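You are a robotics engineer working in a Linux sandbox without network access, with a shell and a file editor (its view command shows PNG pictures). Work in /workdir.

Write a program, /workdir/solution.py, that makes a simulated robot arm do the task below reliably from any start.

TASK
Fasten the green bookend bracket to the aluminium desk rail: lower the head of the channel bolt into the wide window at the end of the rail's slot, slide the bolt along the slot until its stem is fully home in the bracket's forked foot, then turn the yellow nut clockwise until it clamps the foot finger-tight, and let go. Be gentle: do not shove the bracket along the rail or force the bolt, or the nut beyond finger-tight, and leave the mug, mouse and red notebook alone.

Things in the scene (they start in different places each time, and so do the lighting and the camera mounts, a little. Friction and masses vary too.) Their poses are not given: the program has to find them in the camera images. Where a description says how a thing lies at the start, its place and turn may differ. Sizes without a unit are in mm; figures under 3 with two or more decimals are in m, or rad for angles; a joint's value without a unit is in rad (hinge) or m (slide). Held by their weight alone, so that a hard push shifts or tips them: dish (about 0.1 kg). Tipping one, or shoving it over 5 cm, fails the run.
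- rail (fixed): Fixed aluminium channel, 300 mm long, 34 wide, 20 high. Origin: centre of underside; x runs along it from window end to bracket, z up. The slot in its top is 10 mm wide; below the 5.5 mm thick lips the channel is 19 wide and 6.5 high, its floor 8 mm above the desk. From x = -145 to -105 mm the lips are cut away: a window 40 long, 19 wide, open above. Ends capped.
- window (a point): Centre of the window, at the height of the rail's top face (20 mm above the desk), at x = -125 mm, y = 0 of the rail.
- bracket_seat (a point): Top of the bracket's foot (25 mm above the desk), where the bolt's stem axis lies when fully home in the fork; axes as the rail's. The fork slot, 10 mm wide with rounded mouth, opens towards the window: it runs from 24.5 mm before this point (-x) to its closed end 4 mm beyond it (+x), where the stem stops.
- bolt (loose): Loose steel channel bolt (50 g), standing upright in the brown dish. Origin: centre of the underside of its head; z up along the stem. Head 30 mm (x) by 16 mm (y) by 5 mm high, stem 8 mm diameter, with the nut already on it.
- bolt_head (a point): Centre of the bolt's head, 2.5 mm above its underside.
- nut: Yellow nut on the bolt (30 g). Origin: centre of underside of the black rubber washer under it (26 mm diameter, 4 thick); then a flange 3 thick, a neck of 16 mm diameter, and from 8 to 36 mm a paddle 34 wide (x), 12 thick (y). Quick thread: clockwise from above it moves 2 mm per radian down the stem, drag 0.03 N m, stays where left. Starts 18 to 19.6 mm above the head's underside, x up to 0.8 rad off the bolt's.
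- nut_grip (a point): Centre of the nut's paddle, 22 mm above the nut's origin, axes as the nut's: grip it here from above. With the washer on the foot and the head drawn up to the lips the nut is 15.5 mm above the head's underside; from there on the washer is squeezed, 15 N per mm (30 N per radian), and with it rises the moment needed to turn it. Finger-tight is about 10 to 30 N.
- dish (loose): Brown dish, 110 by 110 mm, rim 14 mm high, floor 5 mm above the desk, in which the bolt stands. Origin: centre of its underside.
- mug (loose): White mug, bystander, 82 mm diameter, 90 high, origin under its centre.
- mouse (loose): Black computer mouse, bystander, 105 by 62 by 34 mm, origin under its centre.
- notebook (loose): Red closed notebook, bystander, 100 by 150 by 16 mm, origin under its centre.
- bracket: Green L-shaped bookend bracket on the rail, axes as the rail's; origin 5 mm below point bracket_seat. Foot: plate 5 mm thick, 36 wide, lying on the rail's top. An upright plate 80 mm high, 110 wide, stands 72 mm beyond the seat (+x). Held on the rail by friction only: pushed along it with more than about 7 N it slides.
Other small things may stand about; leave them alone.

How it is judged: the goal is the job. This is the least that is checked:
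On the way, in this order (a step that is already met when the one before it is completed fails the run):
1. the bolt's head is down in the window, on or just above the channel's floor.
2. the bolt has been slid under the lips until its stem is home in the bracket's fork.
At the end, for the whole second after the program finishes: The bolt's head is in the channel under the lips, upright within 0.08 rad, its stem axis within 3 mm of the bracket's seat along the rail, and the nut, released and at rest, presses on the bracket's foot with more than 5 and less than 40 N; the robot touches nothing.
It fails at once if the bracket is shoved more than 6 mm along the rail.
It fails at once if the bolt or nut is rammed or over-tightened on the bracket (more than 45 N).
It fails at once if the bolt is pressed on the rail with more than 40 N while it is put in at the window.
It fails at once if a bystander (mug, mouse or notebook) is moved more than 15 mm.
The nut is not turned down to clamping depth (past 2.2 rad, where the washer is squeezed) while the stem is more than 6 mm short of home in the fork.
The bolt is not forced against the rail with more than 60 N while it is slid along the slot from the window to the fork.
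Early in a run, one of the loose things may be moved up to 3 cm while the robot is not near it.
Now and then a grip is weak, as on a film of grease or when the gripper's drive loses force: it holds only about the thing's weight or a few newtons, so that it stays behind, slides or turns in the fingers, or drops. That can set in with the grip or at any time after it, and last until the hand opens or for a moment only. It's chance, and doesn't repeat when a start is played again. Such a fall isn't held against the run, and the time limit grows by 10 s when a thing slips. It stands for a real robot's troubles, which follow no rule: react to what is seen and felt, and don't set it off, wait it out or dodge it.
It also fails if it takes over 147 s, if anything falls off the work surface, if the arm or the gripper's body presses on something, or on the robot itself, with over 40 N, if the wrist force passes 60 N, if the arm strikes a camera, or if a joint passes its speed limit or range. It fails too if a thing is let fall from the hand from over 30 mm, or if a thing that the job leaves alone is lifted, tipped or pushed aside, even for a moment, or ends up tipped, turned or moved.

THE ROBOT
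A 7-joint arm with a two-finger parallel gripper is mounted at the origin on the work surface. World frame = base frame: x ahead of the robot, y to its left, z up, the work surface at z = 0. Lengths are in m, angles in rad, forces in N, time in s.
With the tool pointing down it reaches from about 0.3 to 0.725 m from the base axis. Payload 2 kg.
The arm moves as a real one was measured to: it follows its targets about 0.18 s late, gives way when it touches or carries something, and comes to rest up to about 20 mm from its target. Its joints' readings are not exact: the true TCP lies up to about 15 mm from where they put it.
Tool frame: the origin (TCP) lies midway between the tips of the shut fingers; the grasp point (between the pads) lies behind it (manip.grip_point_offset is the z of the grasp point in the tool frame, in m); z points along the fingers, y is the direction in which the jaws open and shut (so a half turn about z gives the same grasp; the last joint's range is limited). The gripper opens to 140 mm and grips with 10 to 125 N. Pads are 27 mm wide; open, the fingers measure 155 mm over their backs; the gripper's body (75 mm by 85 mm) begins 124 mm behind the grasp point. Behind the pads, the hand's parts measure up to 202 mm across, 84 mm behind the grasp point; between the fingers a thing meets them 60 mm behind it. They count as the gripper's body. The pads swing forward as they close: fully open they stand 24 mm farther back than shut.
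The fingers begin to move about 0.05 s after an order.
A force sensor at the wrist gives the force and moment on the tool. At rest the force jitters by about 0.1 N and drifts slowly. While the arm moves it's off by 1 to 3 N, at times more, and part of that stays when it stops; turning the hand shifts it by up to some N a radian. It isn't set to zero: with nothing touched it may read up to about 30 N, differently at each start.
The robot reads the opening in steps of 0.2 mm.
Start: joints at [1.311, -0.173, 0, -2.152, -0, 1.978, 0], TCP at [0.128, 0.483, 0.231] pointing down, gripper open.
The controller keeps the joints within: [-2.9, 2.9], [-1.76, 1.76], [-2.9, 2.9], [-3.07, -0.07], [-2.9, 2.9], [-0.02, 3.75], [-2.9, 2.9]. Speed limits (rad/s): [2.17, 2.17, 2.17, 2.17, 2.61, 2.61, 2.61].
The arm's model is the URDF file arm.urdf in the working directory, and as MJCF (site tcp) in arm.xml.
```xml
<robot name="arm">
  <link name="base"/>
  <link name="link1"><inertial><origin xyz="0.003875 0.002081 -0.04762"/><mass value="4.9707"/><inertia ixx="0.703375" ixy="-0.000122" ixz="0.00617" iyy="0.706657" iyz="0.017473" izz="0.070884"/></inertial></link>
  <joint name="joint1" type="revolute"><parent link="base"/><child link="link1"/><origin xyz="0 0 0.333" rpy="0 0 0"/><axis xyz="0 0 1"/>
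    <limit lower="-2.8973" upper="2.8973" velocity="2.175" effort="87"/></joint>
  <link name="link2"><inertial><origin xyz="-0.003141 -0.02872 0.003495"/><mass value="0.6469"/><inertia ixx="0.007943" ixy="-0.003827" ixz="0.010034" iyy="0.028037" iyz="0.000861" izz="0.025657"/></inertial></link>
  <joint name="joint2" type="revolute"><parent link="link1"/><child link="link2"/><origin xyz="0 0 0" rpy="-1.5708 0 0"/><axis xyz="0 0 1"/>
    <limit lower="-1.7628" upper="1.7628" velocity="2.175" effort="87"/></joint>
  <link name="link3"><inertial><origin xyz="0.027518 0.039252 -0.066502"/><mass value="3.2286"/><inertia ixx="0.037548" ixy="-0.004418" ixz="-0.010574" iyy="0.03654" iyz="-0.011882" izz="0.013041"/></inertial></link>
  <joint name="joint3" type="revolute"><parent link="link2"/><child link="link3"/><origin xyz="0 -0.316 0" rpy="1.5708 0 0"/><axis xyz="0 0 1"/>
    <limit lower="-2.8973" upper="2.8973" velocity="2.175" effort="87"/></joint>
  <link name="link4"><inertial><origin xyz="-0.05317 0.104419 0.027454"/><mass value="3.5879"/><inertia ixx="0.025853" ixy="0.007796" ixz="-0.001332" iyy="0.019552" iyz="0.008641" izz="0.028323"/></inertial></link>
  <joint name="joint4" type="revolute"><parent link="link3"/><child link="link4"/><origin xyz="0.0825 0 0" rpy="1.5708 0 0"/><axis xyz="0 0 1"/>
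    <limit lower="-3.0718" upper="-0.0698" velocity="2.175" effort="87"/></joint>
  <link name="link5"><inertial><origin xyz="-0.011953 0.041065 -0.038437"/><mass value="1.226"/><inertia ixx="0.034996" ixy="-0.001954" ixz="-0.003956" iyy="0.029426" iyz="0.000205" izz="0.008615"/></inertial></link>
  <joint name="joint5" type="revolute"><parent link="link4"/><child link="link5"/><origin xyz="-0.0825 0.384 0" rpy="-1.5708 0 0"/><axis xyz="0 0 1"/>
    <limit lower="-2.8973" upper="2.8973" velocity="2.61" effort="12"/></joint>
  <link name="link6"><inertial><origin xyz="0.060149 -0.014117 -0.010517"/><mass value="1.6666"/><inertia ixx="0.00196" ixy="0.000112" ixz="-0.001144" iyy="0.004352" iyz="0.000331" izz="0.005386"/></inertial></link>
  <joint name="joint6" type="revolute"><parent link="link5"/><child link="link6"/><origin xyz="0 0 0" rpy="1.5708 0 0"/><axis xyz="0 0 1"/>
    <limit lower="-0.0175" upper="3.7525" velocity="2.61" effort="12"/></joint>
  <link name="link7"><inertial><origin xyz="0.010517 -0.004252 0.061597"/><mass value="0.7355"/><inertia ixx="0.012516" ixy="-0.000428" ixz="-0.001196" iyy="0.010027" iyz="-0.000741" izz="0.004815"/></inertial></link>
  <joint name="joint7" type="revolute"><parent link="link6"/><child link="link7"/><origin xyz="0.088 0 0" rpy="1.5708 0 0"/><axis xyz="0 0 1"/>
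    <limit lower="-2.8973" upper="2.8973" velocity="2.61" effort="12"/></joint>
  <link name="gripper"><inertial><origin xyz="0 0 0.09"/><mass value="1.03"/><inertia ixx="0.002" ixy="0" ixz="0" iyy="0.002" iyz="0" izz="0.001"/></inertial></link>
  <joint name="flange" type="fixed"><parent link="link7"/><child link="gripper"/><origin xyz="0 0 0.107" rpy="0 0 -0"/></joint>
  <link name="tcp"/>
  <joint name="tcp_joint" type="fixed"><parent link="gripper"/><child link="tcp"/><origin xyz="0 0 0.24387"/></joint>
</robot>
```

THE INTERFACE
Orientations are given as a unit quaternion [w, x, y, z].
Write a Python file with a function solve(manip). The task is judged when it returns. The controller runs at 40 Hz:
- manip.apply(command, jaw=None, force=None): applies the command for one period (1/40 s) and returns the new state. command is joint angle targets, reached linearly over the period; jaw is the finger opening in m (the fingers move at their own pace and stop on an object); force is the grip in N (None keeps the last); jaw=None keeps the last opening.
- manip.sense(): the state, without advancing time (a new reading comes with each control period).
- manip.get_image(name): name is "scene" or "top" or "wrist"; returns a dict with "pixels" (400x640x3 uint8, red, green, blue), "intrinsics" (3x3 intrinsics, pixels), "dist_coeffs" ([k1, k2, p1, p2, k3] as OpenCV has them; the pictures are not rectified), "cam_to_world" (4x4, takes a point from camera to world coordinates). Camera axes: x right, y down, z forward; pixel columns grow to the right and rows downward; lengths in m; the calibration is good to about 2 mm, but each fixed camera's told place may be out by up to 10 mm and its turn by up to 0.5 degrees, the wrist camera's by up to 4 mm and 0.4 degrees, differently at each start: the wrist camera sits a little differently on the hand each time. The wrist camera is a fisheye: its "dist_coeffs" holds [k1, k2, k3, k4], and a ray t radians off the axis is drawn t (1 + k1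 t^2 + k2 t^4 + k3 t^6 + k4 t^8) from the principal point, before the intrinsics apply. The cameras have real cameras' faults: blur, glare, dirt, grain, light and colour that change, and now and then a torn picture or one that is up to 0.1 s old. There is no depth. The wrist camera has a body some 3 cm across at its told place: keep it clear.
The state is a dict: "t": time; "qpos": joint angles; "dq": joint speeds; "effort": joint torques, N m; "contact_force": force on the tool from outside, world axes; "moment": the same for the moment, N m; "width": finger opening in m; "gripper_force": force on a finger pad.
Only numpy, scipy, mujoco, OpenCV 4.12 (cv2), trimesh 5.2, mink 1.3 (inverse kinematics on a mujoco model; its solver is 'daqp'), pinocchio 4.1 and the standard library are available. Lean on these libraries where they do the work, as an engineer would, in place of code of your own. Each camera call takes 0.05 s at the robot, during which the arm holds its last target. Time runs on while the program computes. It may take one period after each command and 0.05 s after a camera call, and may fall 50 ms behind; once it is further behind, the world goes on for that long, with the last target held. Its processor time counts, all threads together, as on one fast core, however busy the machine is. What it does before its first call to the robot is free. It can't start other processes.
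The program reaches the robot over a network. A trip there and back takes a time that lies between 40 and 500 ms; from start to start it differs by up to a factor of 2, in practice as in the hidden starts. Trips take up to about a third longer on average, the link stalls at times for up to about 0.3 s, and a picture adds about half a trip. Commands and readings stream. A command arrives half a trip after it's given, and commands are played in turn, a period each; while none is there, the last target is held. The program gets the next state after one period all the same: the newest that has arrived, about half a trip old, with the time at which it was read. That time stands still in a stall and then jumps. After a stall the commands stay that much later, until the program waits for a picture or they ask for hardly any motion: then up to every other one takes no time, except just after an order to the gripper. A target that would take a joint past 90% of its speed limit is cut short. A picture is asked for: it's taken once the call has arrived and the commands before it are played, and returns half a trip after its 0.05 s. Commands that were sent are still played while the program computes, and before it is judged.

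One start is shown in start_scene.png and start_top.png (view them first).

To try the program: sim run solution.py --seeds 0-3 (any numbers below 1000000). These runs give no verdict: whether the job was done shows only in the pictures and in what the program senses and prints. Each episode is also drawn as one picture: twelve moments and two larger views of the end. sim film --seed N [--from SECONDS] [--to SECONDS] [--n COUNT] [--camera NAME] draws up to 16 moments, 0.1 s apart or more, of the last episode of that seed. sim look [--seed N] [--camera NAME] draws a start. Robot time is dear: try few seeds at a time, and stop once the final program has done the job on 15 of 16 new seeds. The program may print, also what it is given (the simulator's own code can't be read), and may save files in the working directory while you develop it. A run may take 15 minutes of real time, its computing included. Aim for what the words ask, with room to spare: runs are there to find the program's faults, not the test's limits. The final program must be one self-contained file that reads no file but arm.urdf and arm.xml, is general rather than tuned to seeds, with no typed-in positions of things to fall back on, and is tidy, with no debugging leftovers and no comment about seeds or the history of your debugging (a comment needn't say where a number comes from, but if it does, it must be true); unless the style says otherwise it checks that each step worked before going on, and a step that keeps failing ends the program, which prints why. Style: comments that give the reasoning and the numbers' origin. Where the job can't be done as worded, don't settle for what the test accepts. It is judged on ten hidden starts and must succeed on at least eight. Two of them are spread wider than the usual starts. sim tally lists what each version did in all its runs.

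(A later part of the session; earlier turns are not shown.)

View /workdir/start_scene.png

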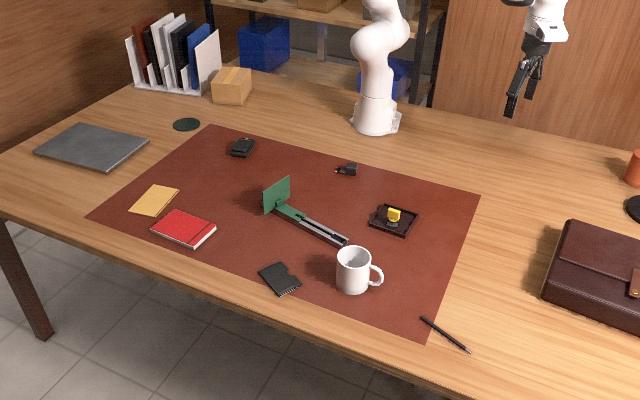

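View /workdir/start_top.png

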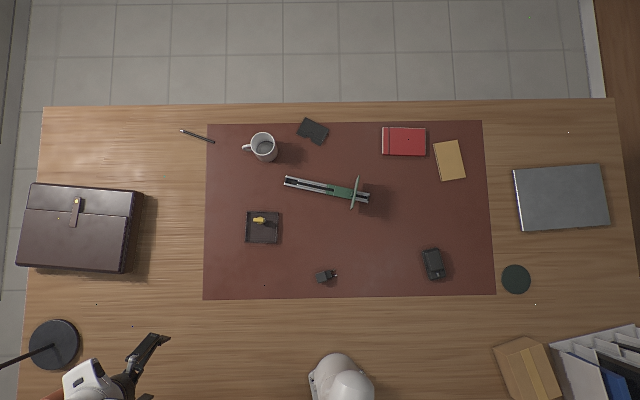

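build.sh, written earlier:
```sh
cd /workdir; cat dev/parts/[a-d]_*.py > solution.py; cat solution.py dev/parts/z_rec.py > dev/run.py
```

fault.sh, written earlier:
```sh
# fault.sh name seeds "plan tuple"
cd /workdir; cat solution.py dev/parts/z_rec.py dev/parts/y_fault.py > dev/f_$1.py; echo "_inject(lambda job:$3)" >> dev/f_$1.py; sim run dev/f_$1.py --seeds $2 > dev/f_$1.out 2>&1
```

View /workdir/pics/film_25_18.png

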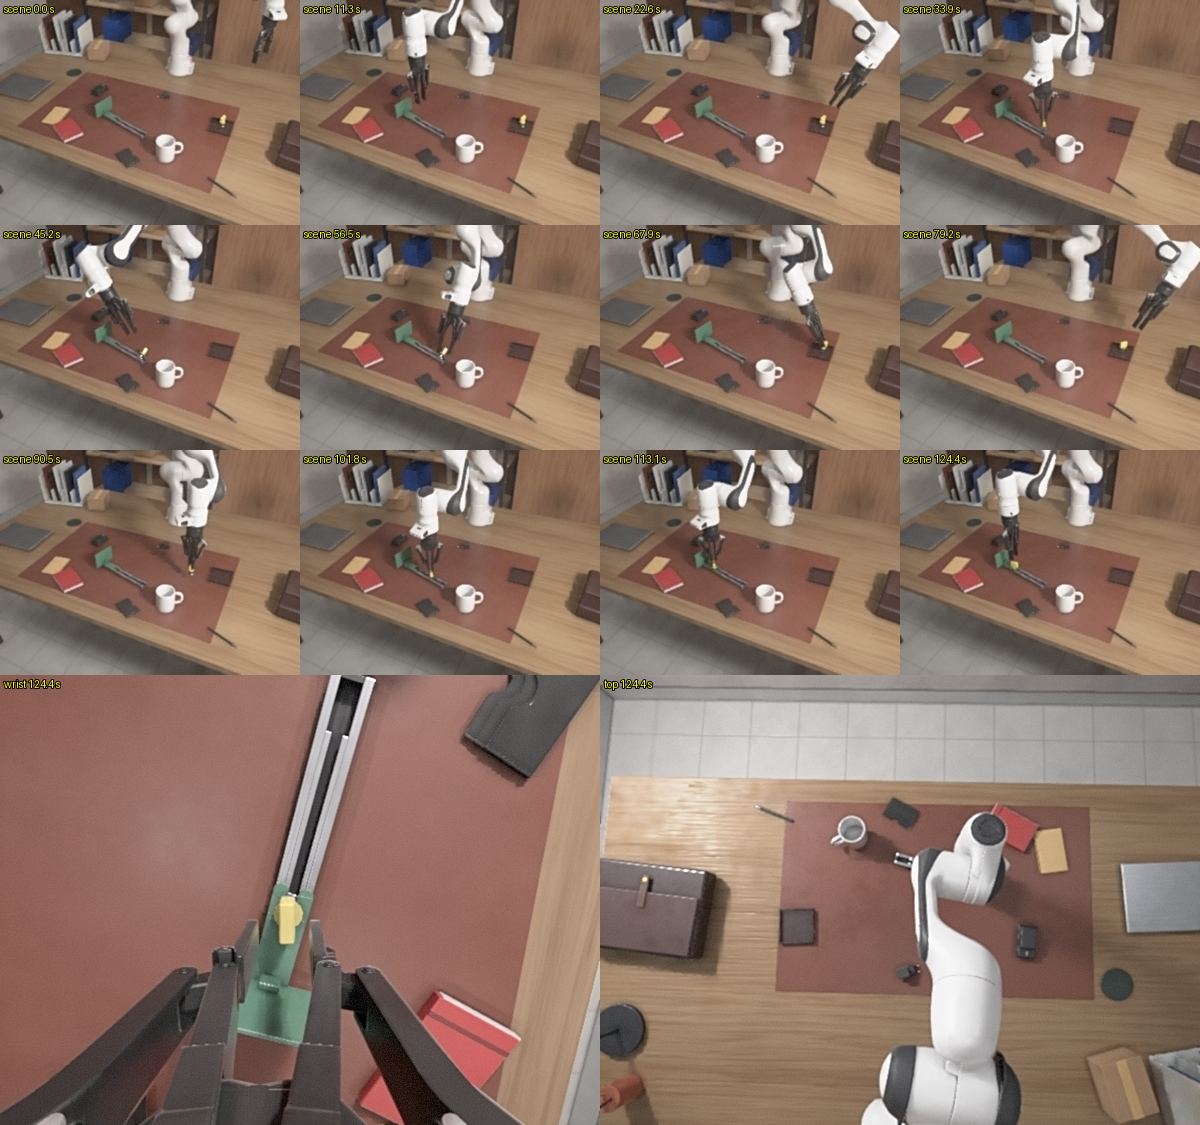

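```bash
cd /workdir && grep -n "DBG\|seed\|debug" solution.py; sim run solution.py --seeds 100
```

```text
seed 100: ran (60.06 s, 0.49 s of it while the program computed)
  peaks (forces smoothed over 0.04 s; joint_speed as a share of its limit): {'wrist_N': 3.62, 'joint_speed': 0.62}
  printed:
     11.0 s  rail at [ 0.636 -0.154], seat at x = 50.0 mm
     19.8 s  bolt at [0.547 0.216], nut 0.46 rad from the head
     35.2 s  head lowered to 9.3 mm
     47.6 s  stem -0.3 mm from home, resisting with 1.6 N
     55.3 s  nut turned to 2.88 rad with 0.17 N m
     58.6 s  hands off, the stem is -0.2 mm from home, nut at 2.87 rad, seat at x = 49.5 mm
     58.6 s  done
seed 100 drawn, picture: /workdir/pics/film_26_100.png
1 run
```

```bash
cd /workdir && sim run solution.py --seeds 101-104
```

View /workdir/pics/film_26_100.png

```text
seed 101: ran (62.83 s, 0.62 s of it while the program computed)
  peaks (forces smoothed over 0.04 s; joint_speed as a share of its limit): {'wrist_N': 3.79, 'joint_speed': 0.62}
  printed:
     11.6 s  rail at [ 0.675 -0.091], seat at x = 17.0 mm
     21.2 s  bolt at [0.442 0.323], nut 0.02 rad from the head
     37.1 s  head lowered to 8.7 mm
     48.7 s  stem -0.3 mm from home, resisting with 1.1 N
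     57.6 s  nut turned to 2.87 rad with 0.19 N m
     61.3 s  hands off, the stem is -0.1 mm from home, nut at 2.86 rad, seat at x = 16.2 mm
     61.3 s  done
seed 102: ran (64.57 s, 0.62 s of it while the program computed)
  peaks (forces smoothed over 0.04 s; joint_speed as a share of its limit): {'wrist_N': 4.13, 'joint_speed': 0.62}
  printed:
     11.3 s  rail at [ 0.488 -0.145], seat at x = 35.8 mm
     21.6 s  bolt at [0.526 0.431], nut 0.42 rad from the head
     38.5 s  head lowered to 7.1 mm
     51.1 s  stem -0.3 mm from home, resisting with 2.0 N
     59.0 s  nut turned to 2.88 rad with 0.16 N m
     63.0 s  hands off, the stem is 0.3 mm from home, nut at 2.87 rad, seat at x = 35.6 mm
     63.0 s  done
seed 103: ran (58.25 s, 0.64 s of it while the program computed)
  peaks (forces smoothed over 0.04 s; joint_speed as a share of its limit): {'wrist_N': 3.94, 'joint_speed': 0.61}
  printed:
     10.5 s  rail at [ 0.54  -0.043], seat at x = 46.4 mm
     19.0 s  bolt at [0.468 0.241], nut 0.76 rad from the head
     34.2 s  head lowered to 8.8 mm
     46.5 s  stem -0.3 mm from home, resisting with 1.6 N
     53.4 s  nut turned to 2.88 rad with 0.16 N m
     56.8 s  hands off, the stem is 0.7 mm from home, nut at 2.88 rad, seat at x = 44.9 mm
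     56.8 s  done
seed 104: ran (65.51 s, 0.68 s of it while the program computed)
  peaks (forces smoothed over 0.04 s; joint_speed as a share of its limit): {'wrist_N': 3.98, 'joint_speed': 0.62}
  printed:
     11.2 s  rail at [0.551 0.017], seat at x = 20.5 mm
     20.7 s  bolt at [0.587 0.377], nut 0.66 rad from the head
     40.8 s  head lowered to 8.7 mm
     52.7 s  stem -0.2 mm from home, resisting with 1.9 N
     60.0 s  nut turned to 2.88 rad with 0.16 N m
     63.9 s  hands off, the stem is -0.3 mm from home, nut at 2.88 rad, seat at x = 19.8 mm
     63.9 s  done
seed 101 drawn, picture: /workdir/pics/film_30_101.png
seed 102 drawn, picture: /workdir/pics/film_30_102.png
seed 103 drawn, picture: /workdir/pics/film_30_103.png
seed 104 drawn, picture: /workdir/pics/film_30_104.png
4 run
```

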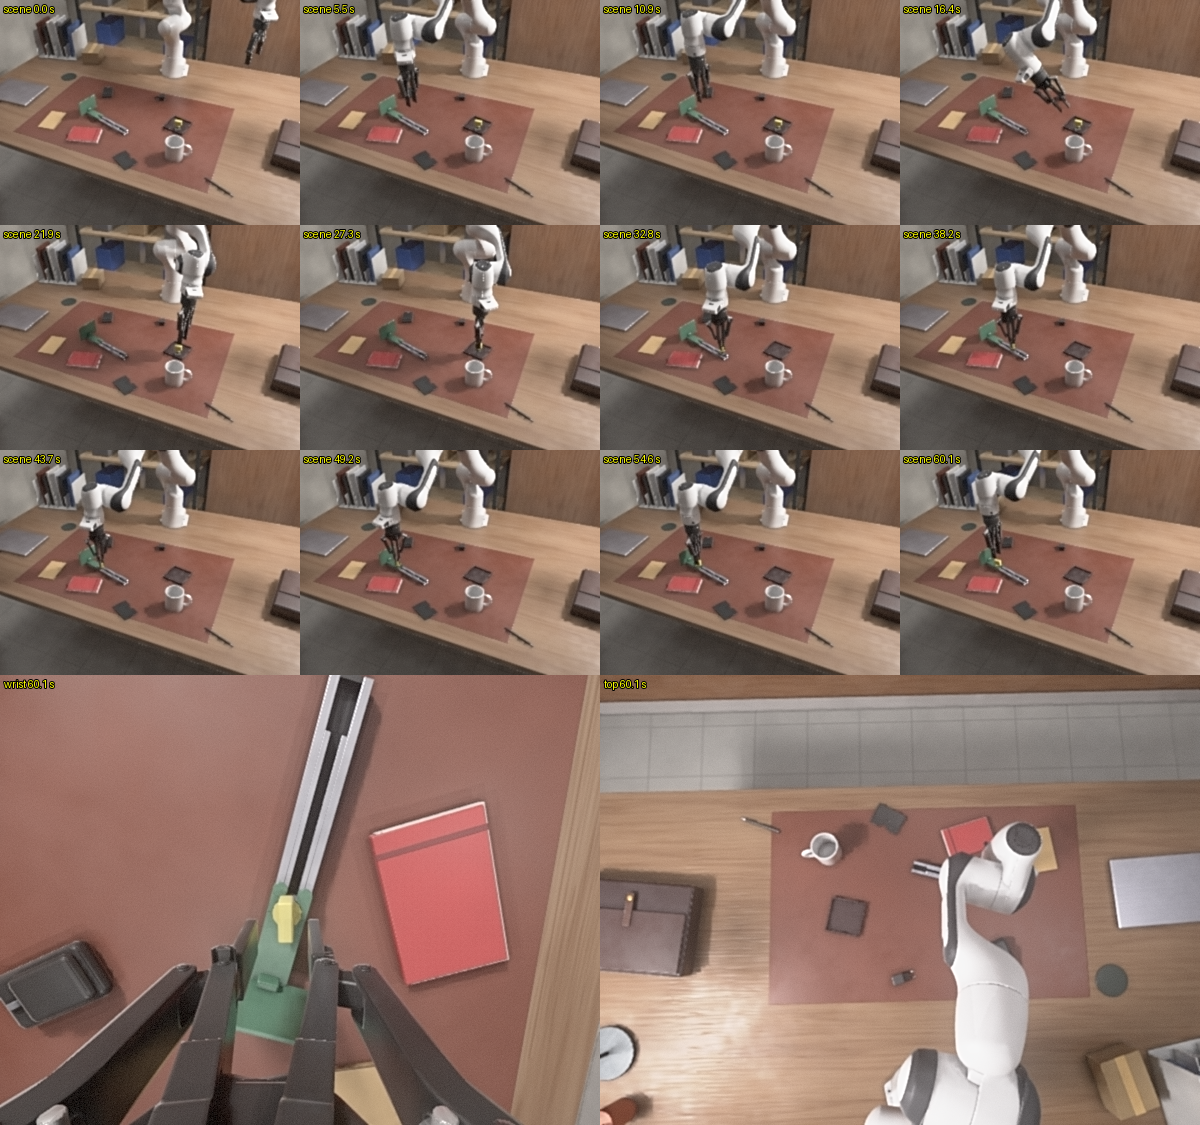

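```bash
cd /workdir && sim run solution.py --seeds 105-108
```

```text
seed 105: ran (59.59 s, 0.71 s of it while the program computed)
  peaks (forces smoothed over 0.04 s; joint_speed as a share of its limit): {'wrist_N': 3.25, 'joint_speed': 0.62}
  printed:
     10.7 s  rail at [0.616 0.029], seat at x = 22.0 mm
     19.7 s  bolt at [0.507 0.353], nut 0.20 rad from the head
     34.5 s  head lowered to 8.2 mm
     46.1 s  stem -0.3 mm from home, resisting with 1.6 N
     54.5 s  nut turned to 2.88 rad with 0.19 N m
     58.1 s  hands off, the stem is -0.4 mm from home, nut at 2.86 rad, seat at x = 21.0 mm
     58.1 s  done
seed 106: ran (61.13 s, 0.68 s of it while the program computed)
  peaks (forces smoothed over 0.04 s; joint_speed as a share of its limit): {'wrist_N': 3.72, 'joint_speed': 0.62}
  printed:
     10.8 s  rail at [ 0.659 -0.016], seat at x = 50.2 mm
     19.4 s  bolt at [0.567 0.201], nut 0.14 rad from the head
     35.2 s  head lowered to 8.3 mm
     47.6 s  stem -0.3 mm from home, resisting with 1.6 N
     56.1 s  nut turned to 2.88 rad with 0.20 N m
     59.6 s  hands off, the stem is -0.6 mm from home, nut at 2.88 rad, seat at x = 49.0 mm
     59.6 s  done
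seed 107: ran (63.91 s, 0.63 s of it while the program computed)
  peaks (forces smoothed over 0.04 s; joint_speed as a share of its limit): {'wrist_N': 3.64, 'joint_speed': 0.62}
  printed:
     11.4 s  rail at [ 0.475 -0.09 ], seat at x = 26.4 mm
     21.0 s  bolt at [0.342 0.267], nut 0.10 rad from the head
     37.4 s  head lowered to 9.2 mm
     49.7 s  stem -0.6 mm from home, resisting with 1.8 N
     58.4 s  nut turned to 2.88 rad with 0.13 N m
     62.3 s  hands off, the stem is -0.5 mm from home, nut at 2.86 rad, seat at x = 25.7 mm
     62.3 s  done
seed 108: ran (63.66 s, 0.63 s of it while the program computed)
  peaks (forces smoothed over 0.04 s; joint_speed as a share of its limit): {'wrist_N': 3.76, 'joint_speed': 0.61}
  printed:
     11.0 s  rail at [ 0.515 -0.106], seat at x = 13.7 mm
     20.2 s  bolt at [0.527 0.247], nut 0.06 rad from the head
     37.9 s  head lowered to 7.4 mm
     49.6 s  stem -0.5 mm from home, resisting with 1.8 N
     58.4 s  nut turned to 2.88 rad with 0.19 N m
     62.1 s  hands off, the stem is -0.3 mm from home, nut at 2.88 rad, seat at x = 13.3 mm
     62.1 s  done
seed 105 drawn, picture: /workdir/pics/film_34_105.png
seed 106 drawn, picture: /workdir/pics/film_34_106.png
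seed 107 drawn, picture: /workdir/pics/film_34_107.png
seed 108 drawn, picture: /workdir/pics/film_34_108.png
4 run
```

```bash
cd /workdir && sim run solution.py --seeds 109-112
```

```text
seed 109: ran (61.88 s, 0.63 s of it while the program computed)
  peaks (forces smoothed over 0.04 s; joint_speed as a share of its limit): {'wrist_N': 4.04, 'joint_speed': 0.63}
  printed:
     10.8 s  rail at [ 0.515 -0.019], seat at x = 32.3 mm
     19.9 s  bolt at [0.374 0.285], nut 0.18 rad from the head
     35.9 s  head lowered to 8.2 mm
     48.2 s  stem -0.4 mm from home, resisting with 1.8 N
     56.6 s  nut turned to 2.88 rad with 0.19 N m
     60.3 s  hands off, the stem is -0.2 mm from home, nut at 2.86 rad, seat at x = 31.2 mm
     60.3 s  done
seed 110: stopped at 147.01 s: out of time (147.01 s, 1.53 s of it while the program computed)
  peaks (forces smoothed over 0.04 s; joint_speed as a share of its limit): {'wrist_N': 8.91, 'joint_speed': 0.63}
  printed:
     10.9 s  rail at [ 0.564 -0.092], seat at x = -11.4 mm
     20.3 s  bolt at [0.442 0.156], nut 0.50 rad from the head
     35.6 s  head lowered to 20.8 mm
     41.1 s  head lowered to 21.0 mm
     47.0 s  head lowered to 20.8 mm
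     52.5 s  head lowered to 20.8 mm
     57.4 s  head lowered to 20.9 mm
     58.0 s  the head does not go into the window; starting again from a new grip
     76.2 s  bolt at [0.443 0.156], nut 0.50 rad from the head
     91.7 s  head lowered to 20.5 mm
     97.2 s  head lowered to 20.6 mm
    103.0 s  head lowered to 20.6 mm
    108.8 s  head lowered to 20.5 mm
    113.8 s  head lowered to 20.6 mm
    114.4 s  the head does not go into the window; starting again from a new grip
    132.7 s  bolt at [0.443 0.156], nut 0.50 rad from the head
seed 111: ran (61.71 s, 0.68 s of it while the program computed)
  peaks (forces smoothed over 0.04 s; joint_speed as a share of its limit): {'wrist_N': 3.97, 'joint_speed': 0.61}
  printed:
     10.9 s  rail at [ 0.464 -0.18 ], seat at x = 41.0 mm
     20.0 s  bolt at [0.535 0.244], nut 0.34 rad from the head
     36.3 s  head lowered to 8.0 mm
     48.6 s  stem -0.4 mm from home, resisting with 1.5 N
     56.6 s  nut turned to 2.88 rad with 0.16 N m
     60.2 s  hands off, the stem is -0.5 mm from home, nut at 2.86 rad, seat at x = 39.8 mm
     60.2 s  done
seed 112: ran (56.37 s, 0.62 s of it while the program computed)
  peaks (forces smoothed over 0.04 s; joint_speed as a share of its limit): {'wrist_N': 4.48, 'joint_speed': 0.61}
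  printed:
      9.9 s  rail at [0.436 0.051], seat at x = 5.8 mm
     18.9 s  bolt at [0.521 0.336], nut 0.62 rad from the head
     33.3 s  head lowered to 8.2 mm
     44.1 s  stem -0.4 mm from home, resisting with 2.0 N
     51.4 s  nut turned to 2.88 rad with 0.18 N m
     54.9 s  hands off, the stem is -0.1 mm from home, nut at 2.87 rad, seat at x = 5.0 mm
     54.9 s  done
seed 109 drawn, picture: /workdir/pics/film_38_109.png
seed 110 drawn, picture: /workdir/pics/film_38_110.png
seed 111 drawn, picture: /workdir/pics/film_38_111.png
seed 112 drawn, picture: /workdir/pics/film_38_112.png
4 run
```

View /workdir/pics/film_38_110.png

```bash
cd /workdir && sim film --seed 110 --from 12 --to 42 --n 12 --camera wrist
```

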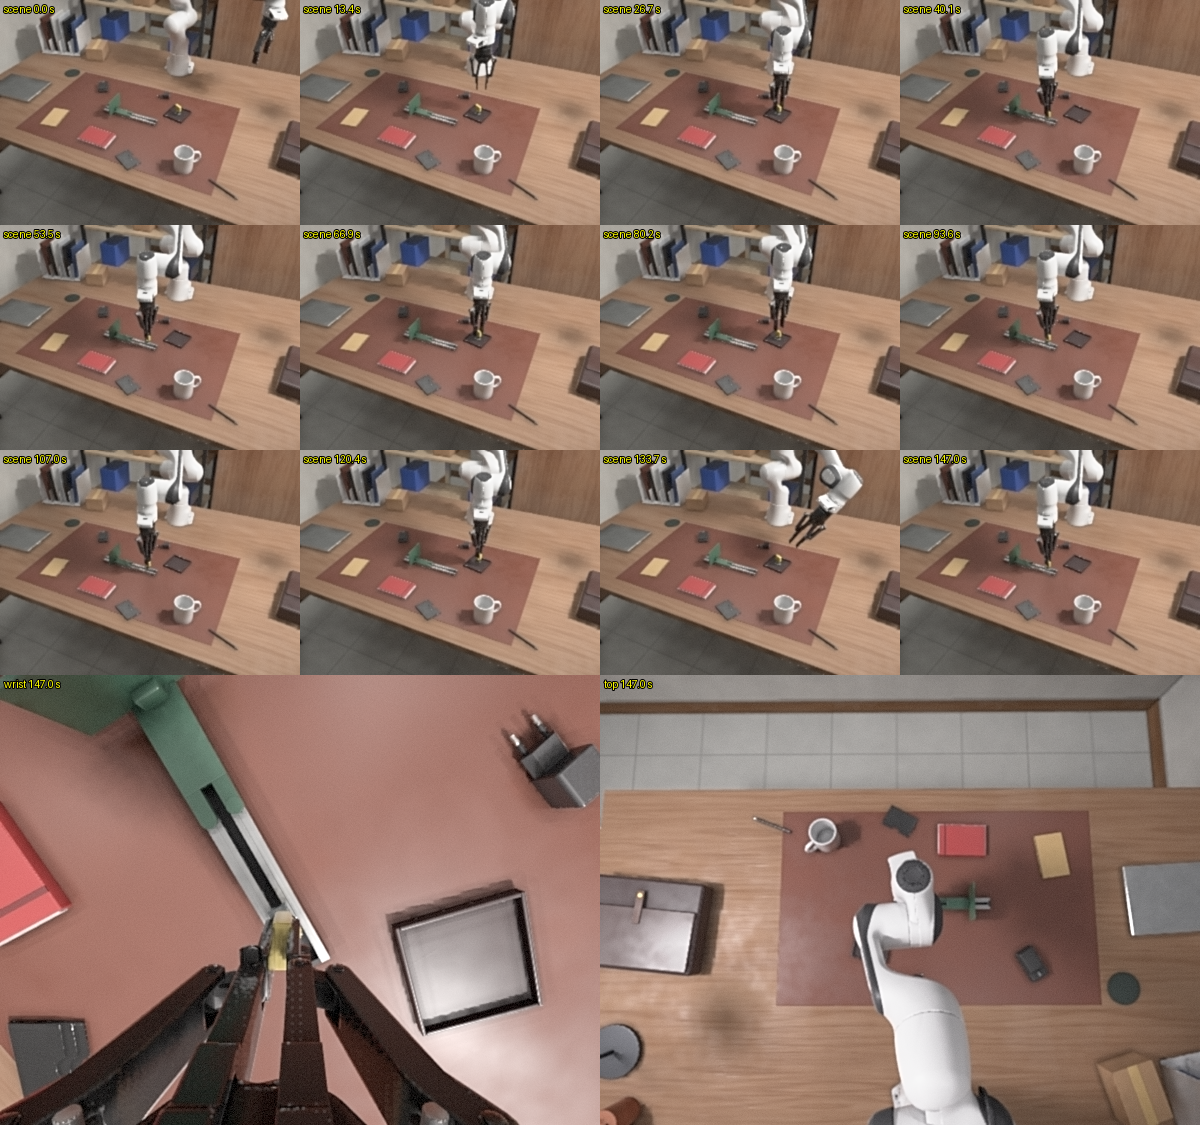

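```text
picture: /workdir/pics/part_1_110.png
```

View /workdir/pics/part_1_110.png

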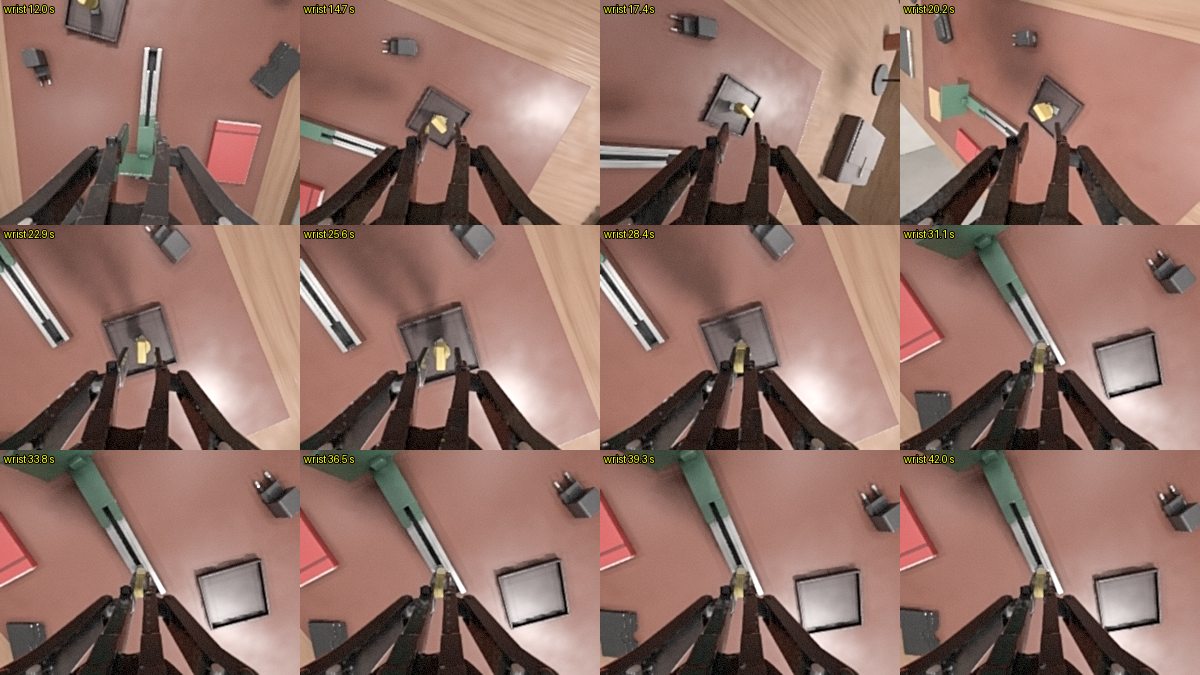

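```bash
cd /workdir && cat dev/parts/z_rec.py dev/show.py dev/fault.sh dev/parts/y_fault.py dev/build.sh
```

```text

import pickle as _pk, traceback as _tb, os as _os, time as _tm
_solve=solve
_fit=Scene.fit
_R=dict(log=[],ims=[],fits=[])
def _fit2(self,view,names,*a,**k):
    pre=(self.x.copy(),self.P.copy())
    s=_fit(self,view,names,*a,**k)
    _R['fits'].append(dict(i=len(_R['ims'])-1,names=names,share=s,x=self.x.copy(),P=self.P.copy(),pre=pre,guess=self.nut_guess.copy(),held=self.held,twist=self.twist));return s
Scene.fit=_fit2
class _Rec:
    def __init__(s,m):s.m=m
    def sense(s):return s.m.sense()
    def apply(s,c,jaw=None,force=None):
        st=s.m.apply(c,jaw=jaw,force=force);_R['log'].append((np.array(c),st));return st
    def get_image(s,n):
        im=s.m.get_image(n);_R['ims'].append((n,im,s.m.sense()));return im
def solve(manip):
    try:_solve(_Rec(manip))
    except Exception:print(_tb.format_exc())
    finally:
        fn='dev/rec/%d_%d.pkl'%(_tm.time()%1e6,_os.getpid());_pk.dump((_R['log'],_R['ims'],_R['fits']),open(fn,'wb'));print('saved',fn)
"""show.py rec [first last]: zoomed wrist pictures with the fitted edges"""
import sys,pickle,glob,os
exec(open('solution.py').read())
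fn=sys.argv[1] if sys.argv[1]!='last' else max(glob.glob('dev/rec/*.pkl'),key=os.path.getmtime)
log,ims,fits=pickle.load(open(fn,'rb'))
class A(Arm):
    def picture(s,n):s.states=[s.cur[2]];return s.cur[1]
a=A();sc=Scene(a);out=[]
F={f['i']:f for f in fits};idx=[i for i in range(len(ims)) if ims[i][0]=='wrist']
if len(sys.argv)>2:idx=[i for i in idx if int(sys.argv[2])<=i<=int(sys.argv[3])]
for i in idx:
    a.cur=ims[i];v=View(a,'wrist');f=F.get(i);raw=ims[i][1]['pixels'][...,::-1];pts=[];c=np.array([310,200]);Z=1
    if f:
        sc.x,sc.nut_guess,sc.held,sc.twist=np.r_[f['x'],0,0,0][:35],f['guess'],f['held'],f['twist'];fr=sc.frames(v)
        for nm in f['names']:
            e=sc.visible_edges(v,fr,nm)
            if len(e):pts+=list(v.project(fr[nm],e[:,:3]))
        if 'nut' in f['names']:
            c=v.project(fr['nut'],np.array([[0,0,.005]]))[0];Z=3.5
            pts+=list(v.project(fr['nut']@head_in_nut(sc.twist),HEAD))
    M=np.array([[Z,0,200-Z*c[0]],[0,Z,200-Z*c[1]]],float);im=cv2.warpAffine(raw,M,(400,400),flags=cv2.INTER_CUBIC)
    for p in pts:cv2.circle(im,tuple(np.round(M@[*p,1]).astype(int)),1 if Z>1 else 0,(255,0,255),-1)
    cv2.putText(im,'%d t%.1f %s'%(i,ims[i][2]['t'],'%.2f'%f['share'] if f else ''),(5,20),0,.6,(0,255,0),2);out.append(im)
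out+=[out[0]*0]*(-len(out)%5)
cv2.imwrite('m.png',np.vstack([np.hstack(out[i:i+5]) for i in range(0,len(out),5)]))
# fault.sh name seeds "plan tuple"
cd /workdir; cat solution.py dev/parts/z_rec.py dev/parts/y_fault.py > dev/f_$1.py; echo "_inject(lambda job:$3)" >> dev/f_$1.py; sim run dev/f_$1.py --seeds $2 > dev/f_$1.out 2>&1

# Development only: loosen the fingers once, at a chosen step, to exercise the recovery code.
def _inject(plan):
    names=['carry','insert','slide_home','tighten'];st=dict(step=None,n=0,done=False,left=0)
    for nm in names:
        def wrapf(f,nm=nm):
            def g(self,*a):
                st['step'],st['n'],st['job']=nm,0,self
                try:return f(self,*a)
                finally:st['step']=None
            return g
        setattr(Job,nm,wrapf(getattr(Job,nm)))
    ap=_Rec.apply
    def apply(s,c,jaw=None,force=None):
        st['n']+=1
        if not st['done'] and st['step']:
            step,when,gap,ticks=plan(st['job'])
            if st['step']==step and st['n']>=when*40:st['done']=True;st['left']=ticks;st['gap']=gap;print('INJECT',step,when,gap,ticks,'t',round(s.m.sense()['t'],1))
        if st['left']>0:
            st['left']-=1
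            if jaw:st['left']=0
            else:jaw=st['gap']
        return ap(s,c,jaw,force)
    _Rec.apply=apply
cd /workdir; cat dev/parts/[a-d]_*.py > solution.py; cat solution.py dev/parts/z_rec.py > dev/run.py
```

```bash
cd /workdir && cat dev/run.py > dev/short.py && cat >> dev/short.py <<'E'
_ap=_Rec.apply
def _ap2(s,c,jaw=None,force=None):
    st=_ap(s,c,jaw,force)
    if st['t']>42: raise RuntimeError('cut short')
    return st
_Rec.apply=_ap2
E
sim run dev/short.py --seeds 110 | grep -v "^      \|File" ; python3 dev/show.py last
```

View /workdir/m.png

```text
seed 110: ran (43.85 s, 0.47 s of it while the program computed)
  peaks (forces smoothed over 0.04 s; joint_speed as a share of its limit): {'wrist_N': 3.76, 'joint_speed': 0.62}
  printed:
     10.8 s  rail at [ 0.565 -0.067], seat at x = 13.8 mm
     20.1 s  bolt at [0.443 0.156], nut 0.50 rad from the head
     35.6 s  head lowered to 9.3 mm
    Traceback (most recent call last):
    RuntimeError: cut short
    
    saved dev/rec/224045_27013.pkl
seed 110 drawn, picture: /workdir/pics/film_39_110.png
1 run
```

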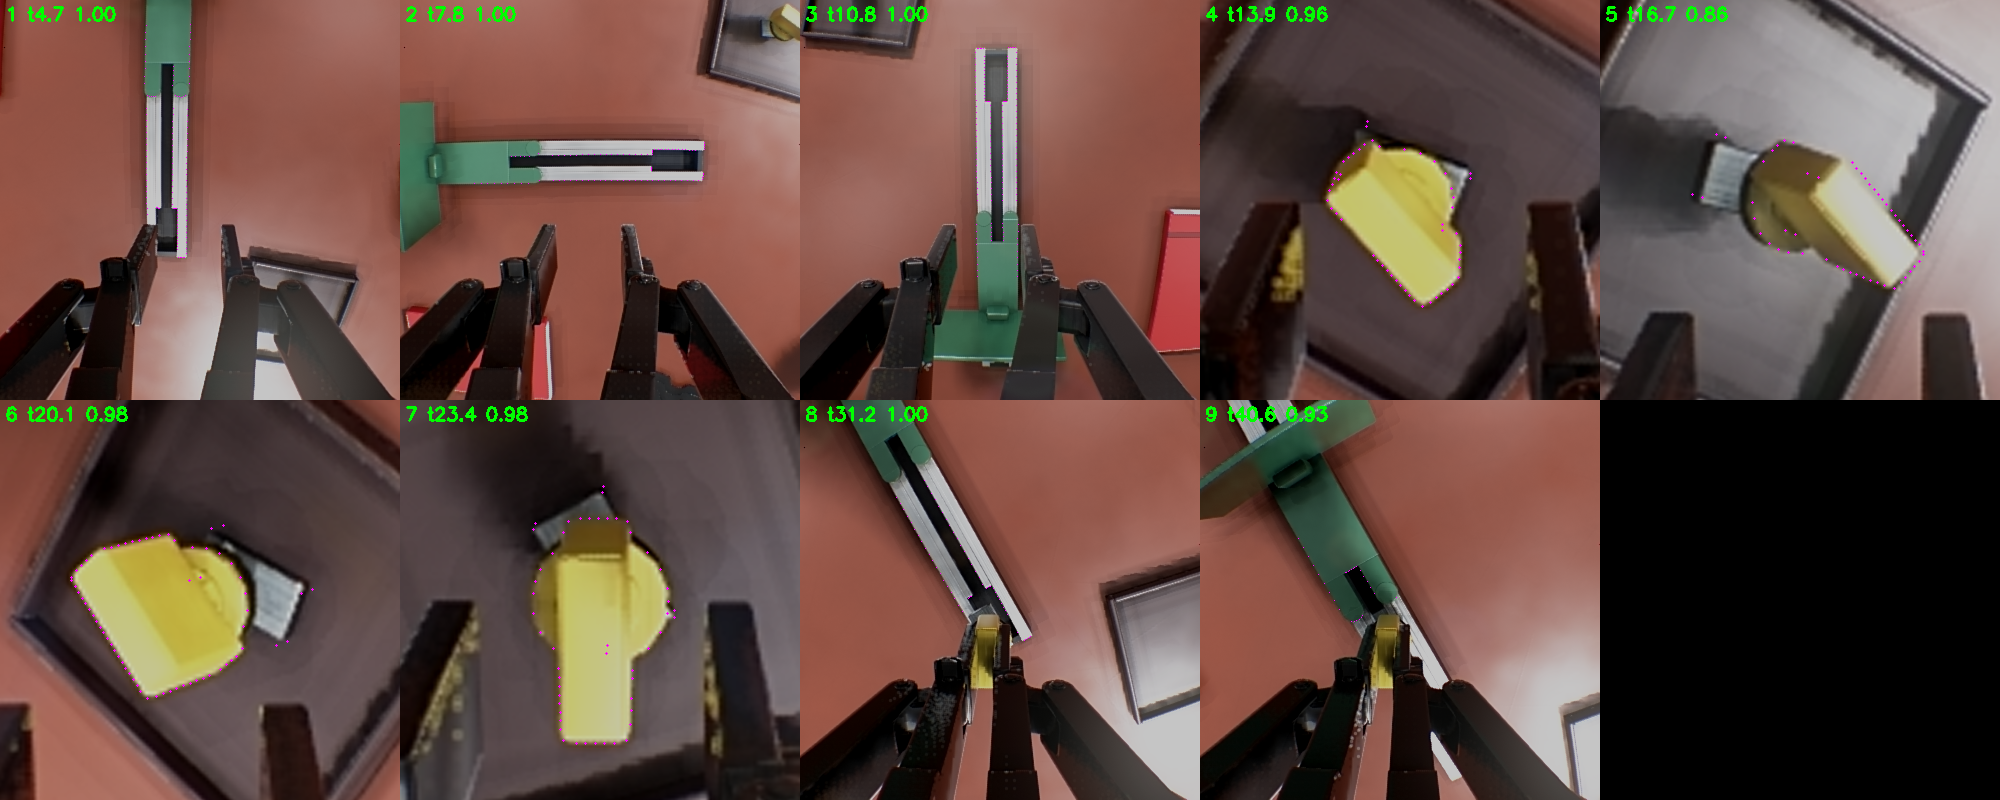

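```bash
cd /workdir && ls dev/rec | wc -l && cat > dev/t_along.py <<'E'
import sys,pickle,glob,os
exec(open('solution.py').read())
class A(Arm):
    def picture(s,n):s.states=[s.cur[2]];return s.cur[1]
for fn in sorted(glob.glob('dev/rec/*.pkl')):
    try: log,ims,fits=pickle.load(open(fn,'rb'))
    except Exception as e: continue
    F=[f for f in fits if f['names']==('rail','bracket')][:3]
    if len(F)<3: continue
    a=A();sc=Scene(a);sc.x=np.r_[F[2]['x'],0,0,0][:35];sc.x[23:]=0
    s=fn[8:]+' '
    a.cur=ims[0];v=View(a,'top');ov=Overview(v);l,r,seat=ov.rail();s+='top %.2f dx %5.1f dseat %5.1f |'%(l,(inv(sc.rail())@r)[0,3]*1e3,(seat-sc.seat)*1e3)
    for f in F:
        a.cur=ims[f['i']];v=View(a,'wrist');cam=sc.frames(v)['camera']
        xs=np.arange(-.05,.051,.002)
        p=np.array([match_rail(v,cam,sc.rail()@shift(WINDOW_X),[0],(x,x),(0,0))[0] for x in xs])
        far=np.abs(xs)>.007
        s+=' %.2f vs %.2f@%3.0f |'%(p[~far].max(),p[far].max(),xs[far][p[far].argmax()]*1e3)
    print(s)
E
python3 dev/t_along.py
```

```text
37
221127_3574.pkl top 0.92 dx -14.3 dseat  -2.5 | 0.93 vs 0.88@  8 | 0.92 vs 0.87@  8 | 0.93 vs 0.88@ -8 |
221412_5072.pkl top 0.96 dx  -0.5 dseat   0.6 | 0.92 vs 0.87@ -8 | 0.92 vs 0.87@ -8 | 0.93 vs 0.88@ -8 |
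221417_5070.pkl top 0.95 dx  -6.3 dseat   0.2 | 0.92 vs 0.88@ -8 | 0.93 vs 0.88@ -8 | 0.92 vs 0.87@ -8 |
221420_5073.pkl top 0.93 dx  -7.4 dseat   0.2 | 0.92 vs 0.88@ -8 | 0.92 vs 0.88@ -8 | 0.93 vs 0.89@ -8 |
221423_5071.pkl top 0.95 dx   1.1 dseat  -2.3 | 0.93 vs 0.87@ -8 | 0.94 vs 0.88@ -8 | 0.90 vs 0.85@ -8 |
221731_10061.pkl top 0.94 dx  -1.7 dseat   0.1 | 0.87 vs 0.81@ 46 | 0.93 vs 0.88@ -8 | 0.93 vs 0.87@ -8 |
221744_10058.pkl top 0.94 dx  -2.9 dseat   0.7 | 0.90 vs 0.85@ -8 | 0.92 vs 0.87@ -8 | 0.92 vs 0.87@ -8 |
221746_10062.pkl top 0.93 dx  -7.2 dseat  -1.5 | 0.91 vs 0.88@ -8 | 0.91 vs 0.86@ -8 | 0.92 vs 0.87@ -8 |
221782_10057.pkl top 0.94 dx  -2.1 dseat   0.4 | 0.91 vs 0.87@ -8 | 0.89 vs 0.85@ -8 | 0.90 vs 0.86@ -8 |
221889_14850.pkl top 0.95 dx  -0.8 dseat   1.6 | 0.92 vs 0.87@ -8 | 0.93 vs 0.89@ -8 | 0.94 vs 0.89@ -8 |
221892_14266.pkl top 0.95 dx  -3.9 dseat  -0.3 | 0.90 vs 0.86@ -8 | 0.94 vs 0.89@ -8 | 0.90 vs 0.85@ -8 |
221943_14927.pkl top 0.94 dx -11.2 dseat  -2.4 | 0.93 vs 0.88@ -8 | 0.93 vs 0.89@ -8 | 0.93 vs 0.89@ -8 |
221986_16234.pkl top 0.95 dx -14.4 dseat   0.5 | 0.90 vs 0.85@ -8 | 0.92 vs 0.88@ -8 | 0.93 vs 0.87@ -8 |
222332_25164.pkl top 0.94 dx  -3.0 dseat   0.6 | 0.90 vs 0.85@ -8 | 0.92 vs 0.87@ -8 | 0.91 vs 0.86@ -8 |
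222425_26372.pkl top 0.94 dx -10.7 dseat  -1.1 | 0.83 vs 0.79@  8 | 0.90 vs 0.84@ -8 | 0.89 vs 0.83@ -8 |
222561_26371.pkl top 0.92 dx -13.2 dseat  -0.8 | 0.90 vs 0.86@ -8 | 0.88 vs 0.84@ -8 | 0.89 vs 0.85@ -8 |
222595_26373.pkl top 0.93 dx   3.7 dseat   0.0 | 0.91 vs 0.87@ -8 | 0.93 vs 0.89@ -8 | 0.85 vs 0.81@ -8 |
222831_31193.pkl top 0.94 dx -11.5 dseat  -0.9 | 0.83 vs 0.79@  8 | 0.90 vs 0.84@ -8 | 0.88 vs 0.83@ -8 |
222842_31197.pkl top 0.93 dx   2.6 dseat   0.2 | 0.91 vs 0.87@ -8 | 0.91 vs 0.86@ -8 | 0.87 vs 0.84@ -8 |
222895_31192.pkl top 0.94 dx -14.4 dseat   0.4 | 0.94 vs 0.89@ -8 | 0.94 vs 0.89@ -8 | 0.93 vs 0.88@ -8 |
223085_3579.pkl top 0.95 dx -12.7 dseat  -0.4 | 0.93 vs 0.89@ -8 | 0.95 vs 0.90@ -8 | 0.93 vs 0.89@ -8 |
223122_3580.pkl top 0.94 dx  -5.0 dseat  -3.9 | 0.91 vs 0.85@ -8 | 0.93 vs 0.86@ -8 | 0.94 vs 0.87@ -8 |
223136_3575.pkl top 0.93 dx  -1.7 dseat   1.8 | 0.93 vs 0.89@ -8 | 0.93 vs 0.89@ -8 | 0.94 vs 0.89@ -8 |
223519_8515.pkl top 0.94 dx  -4.1 dseat  -3.8 | 0.91 vs 0.85@ -8 | 0.92 vs 0.85@ -8 | 0.93 vs 0.87@ -8 |
224045_27013.pkl top 0.94 dx  -5.9 dseat   0.7 | 0.82 vs 0.81@ 24 | 0.93 vs 0.88@ -8 | 0.92 vs 0.87@ -8 |
```

```bash
cd /workdir && python3 - <<'E'
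import sys
sys.path.insert(0,'/workdir/dev')
from ed import F
c=F('c')
c.between('    def find_rail(self, view, first):','    def yellow_blobs(','''    def window_share(self, view):
        """The share of the edges across the rail, at its end and the window's, that fit."""
        frames = self.frames(view)
        edges = self.visible_edges(view, frames, "rail")
        edges = edges[np.abs(edges[:, 4]) > 0.5]
        if not len(edges):
            return 0.0
        pixels, _, found = view.find_edges(frames["rail"], edges, 8)
        misses = np.linalg.norm(pixels - view.project(frames["rail"], edges[:, :3]), axis=1)
        return np.mean(found & (misses < 2))

    def find_rail(self, views):
        """True if the rail, up to 4 cm from where it is expected, fits in two of the views.

        Only the window fixes it along its length, and a finger or glare may spoil that in one
        view. So the fit starts from the view that matches best, and the window is checked on its
        own: the long edges outnumber its ends, and would fit anywhere.
        """
        cameras = [self.frames(view)["camera"] for view in views]
        scores, rails = zip(*(match_rail(view, camera, self.rail() @ shift(WINDOW_X),
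                                         np.arange(-0.1, 0.11, 0.02), (-0.04, 0.04), (-0.04, 0.04))
                              for view, camera in zip(views, cameras)))
        best, good = np.argmax(scores), 0
        self.guess_rail(rails[best], match_seat(views[best], cameras[best], rails[best]))
        for k in sorted(range(len(views)), key=lambda k: abs(k - best)):
            radii = (6, 4, 3, 2) if k == best else (12, 6, 3, 2)  # the mount's error shifts the rest
            share = self.fit(views[k], ("rail", "bracket"), radii)
            good += min(share, self.window_share(views[k])) >= self.GOOD_SHARE
        return good >= 2

''')
d=F('d')
d.between('        good, sweep = 0, None\n','        # The zero of the moment sensor','''        for ahead in (0.03, 0.05):  # 30 mm on centres the picture; the second try shifts the glare
            middle = scene.rail() @ shift((scene.seat + WINDOW_X) / 2, 0, self.VIEW_HEIGHT)
            views, sweep = [], None
            for yaw in self.facing - np.array([0, 0.5, 1]) * np.pi:
                with contextlib.suppress(OutOfReach):
                    arm.move(middle @ turn(yaw) @ shift(ahead) @ DOWN)
                views.append(View(arm, "wrist"))
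                sweep = sweep or len(arm.states)
            if scene.find_rail(views):
                break
        else:
            raise Failure("the wrist camera cannot make out the rail")
''')
E
sh dev/build.sh; awk 'length>100' solution.py
cat > dev/t_along.py <<'E'
import sys,pickle,glob,os,time
exec(open('solution.py').read())
class A(Arm):
    def picture(s,n):s.states=[s.cur[2]];return s.cur[1]
rng=np.random.default_rng(0)
for fn in sorted(glob.glob('dev/rec/*.pkl')):
    try: log,ims,fits=pickle.load(open(fn,'rb'))
    except Exception as e: continue
    F=[f for f in fits if f['names']==('rail','bracket')][:3]
    if len(F)<3: continue
    a=A();ref=F[2]['x']
    a.cur=ims[0];v=View(a,'top');ov=Overview(v);l,r,seat=ov.rail()
    views=[]
    for f in F:a.cur=ims[f['i']];views.append(View(a,'wrist'))
    s=fn[8:14]
    for k in range(3):
        sc=Scene(a);sc.guess_rail(r@shift(*(rng.uniform(-.015,.015,2)*(k>0))),seat);t=time.process_time()
        ok=sc.find_rail(views);t=time.process_time()-t
        s+=' %d d %4.1f %4.1f seat %4.1f |'%(ok,*((sc.x[13:15]-ref[13:15])*1e3),(sc.seat-ref[16])*1e3)
    s+=' %.2fs '%t+' '.join('%.2f'%sc.window_share(v) for v in views)
    x0=sc.x.copy();worst=[]
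    for dx in np.r_[-40:-4:3,5:41:3]:
        sc.x=x0.copy();sc.x[13:15]+=dx*1e-3*sc.rail()[:2,0];sc.x[16]-=dx*1e-3
        worst.append(sorted(sc.window_share(v) for v in views)[1])
    print(s,' wrong: %.2f'%max(worst))
E
OMP_NUM_THREADS=1 python3 dev/t_along.py
```

```text
            radii = (6, 4, 3, 2) if k == best else (12, 6, 3, 2)  # the mount's error shifts the rest
221127 1 d -0.0  0.0 seat -0.0 | 1 d  0.7  0.9 seat 11.3 | 1 d  0.2  1.0 seat  7.3 | 0.37s 1.00 1.00 1.00  wrong: 0.11
221412 1 d  0.1  0.5 seat  0.1 | 1 d  0.2  0.5 seat  0.1 | 1 d  0.1  0.8 seat  0.1 | 0.37s 1.00 1.00 1.00  wrong: 0.28
221417 1 d  0.0 -0.0 seat  0.0 | 1 d  0.1 -2.2 seat -0.0 | 1 d  0.0  0.1 seat  0.0 | 0.35s 1.00 1.00 1.00  wrong: 0.28
221420 1 d  0.7  2.4 seat  0.3 | 1 d  0.7  2.5 seat  0.3 | 1 d  0.8  2.6 seat  0.3 | 0.35s 1.00 1.00 1.00  wrong: 0.06
221423 1 d -0.1  0.3 seat  0.1 | 1 d -0.1  0.3 seat  0.1 | 1 d -0.2  0.3 seat  0.1 | 0.40s 1.00 1.00 1.00  wrong: 0.28
221731 1 d  0.9  1.3 seat  0.2 | 1 d  0.3  1.8 seat  0.2 | 1 d  0.9  1.3 seat  0.2 | 0.35s 1.00 1.00 1.00  wrong: 0.33
221744 1 d  0.1  0.5 seat  0.1 | 1 d  0.6  0.1 seat  0.1 | 1 d -0.0  0.3 seat  0.1 | 0.34s 1.00 1.00 1.00  wrong: 0.22
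221746 1 d  0.8  1.6 seat  0.3 | 1 d  0.7  1.4 seat  0.3 | 1 d  0.7  1.2 seat  0.3 | 0.35s 1.00 1.00 1.00  wrong: 0.24
221782 1 d -0.0 -0.0 seat  0.0 | 1 d  0.4  2.4 seat  0.7 | 1 d  0.1  0.3 seat  0.0 | 0.35s 1.00 1.00 1.00  wrong: 0.28
221889 1 d  0.1 -2.4 seat  0.2 | 1 d -0.3 -0.7 seat  0.1 | 1 d  0.1 -2.4 seat  0.2 | 0.35s 1.00 1.00 1.00  wrong: 0.28
221892 1 d  0.4  1.9 seat  0.2 | 1 d  0.3  1.8 seat  0.2 | 1 d  0.5  2.1 seat  0.2 | 0.42s 1.00 1.00 1.00  wrong: 0.17
221943 1 d -0.5 -0.0 seat  0.2 | 1 d -0.5 -0.0 seat  0.1 | 1 d -0.2  0.1 seat  0.2 | 0.35s 1.00 1.00 1.00  wrong: 0.06
221986 1 d -0.0  0.6 seat  0.3 | 1 d -0.0  0.6 seat  0.3 | 1 d  0.1  0.8 seat  0.3 | 0.34s 1.00 1.00 1.00  wrong: 0.22
222332 1 d  0.3  0.8 seat  0.2 | 1 d  0.3  0.9 seat  0.2 | 1 d  0.2  0.7 seat  0.2 | 0.35s 1.00 1.00 1.00  wrong: 0.22
222425 1 d -1.4  0.8 seat  0.3 | 1 d -1.5  0.6 seat  0.3 | 1 d -1.5  0.7 seat  0.3 | 0.35s 1.00 1.00 1.00  wrong: 0.22
222561 1 d  0.0  0.0 seat  0.0 | 1 d  0.0  0.1 seat -0.0 | 1 d -0.0  0.2 seat -0.0 | 0.35s 1.00 1.00 1.00  wrong: 0.22
222595 1 d -0.3  0.1 seat  0.2 | 1 d -0.3  0.1 seat  0.2 | 1 d -0.3  0.2 seat  0.2 | 0.34s 1.00 1.00 1.00  wrong: 0.22
222831 1 d -1.5  1.0 seat  0.3 | 1 d -1.6  0.9 seat  0.3 | 1 d -1.6  0.8 seat  0.3 | 0.35s 1.00 1.00 1.00  wrong: 0.22
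222842 1 d  0.0  0.0 seat  0.0 | 1 d -0.0  0.1 seat -0.0 | 1 d -0.0 -0.0 seat -0.0 | 0.35s 1.00 1.00 1.00  wrong: 0.22
222895 1 d -1.5  1.0 seat -0.1 | 1 d  0.5 -3.0 seat -2.1 | 1 d  0.4  0.1 seat -0.0 | 0.35s 1.00 1.00 1.00  wrong: 0.22
223085 1 d -0.6  0.4 seat  0.3 | 1 d  0.0  0.1 seat  0.0 | 1 d -0.6  0.2 seat  0.3 | 0.34s 1.00 1.00 1.00  wrong: 0.28
223122 1 d -0.1 -1.0 seat  0.3 | 1 d -0.1 -1.4 seat  0.3 | 1 d -0.1 -1.4 seat  0.3 | 0.36s 1.00 1.00 1.00  wrong: 0.22
223136 1 d  0.0  0.0 seat  0.0 | 1 d  0.3 -0.2 seat  0.1 | 1 d  0.0 -0.2 seat -0.0 | 0.35s 1.00 1.00 1.00  wrong: 0.28
223519 1 d  0.4 -1.7 seat  6.2 | 1 d  0.4 -1.7 seat  6.2 | 1 d  0.3 -2.0 seat  5.9 | 0.34s 1.00 1.00 1.00  wrong: 0.22
224045 1 d  1.0  2.4 seat  0.5 | 1 d  0.7  1.4 seat  0.4 | 1 d  0.9  2.1 seat  0.4 | 0.33s 1.00 1.00 1.00  wrong: 0.33
```

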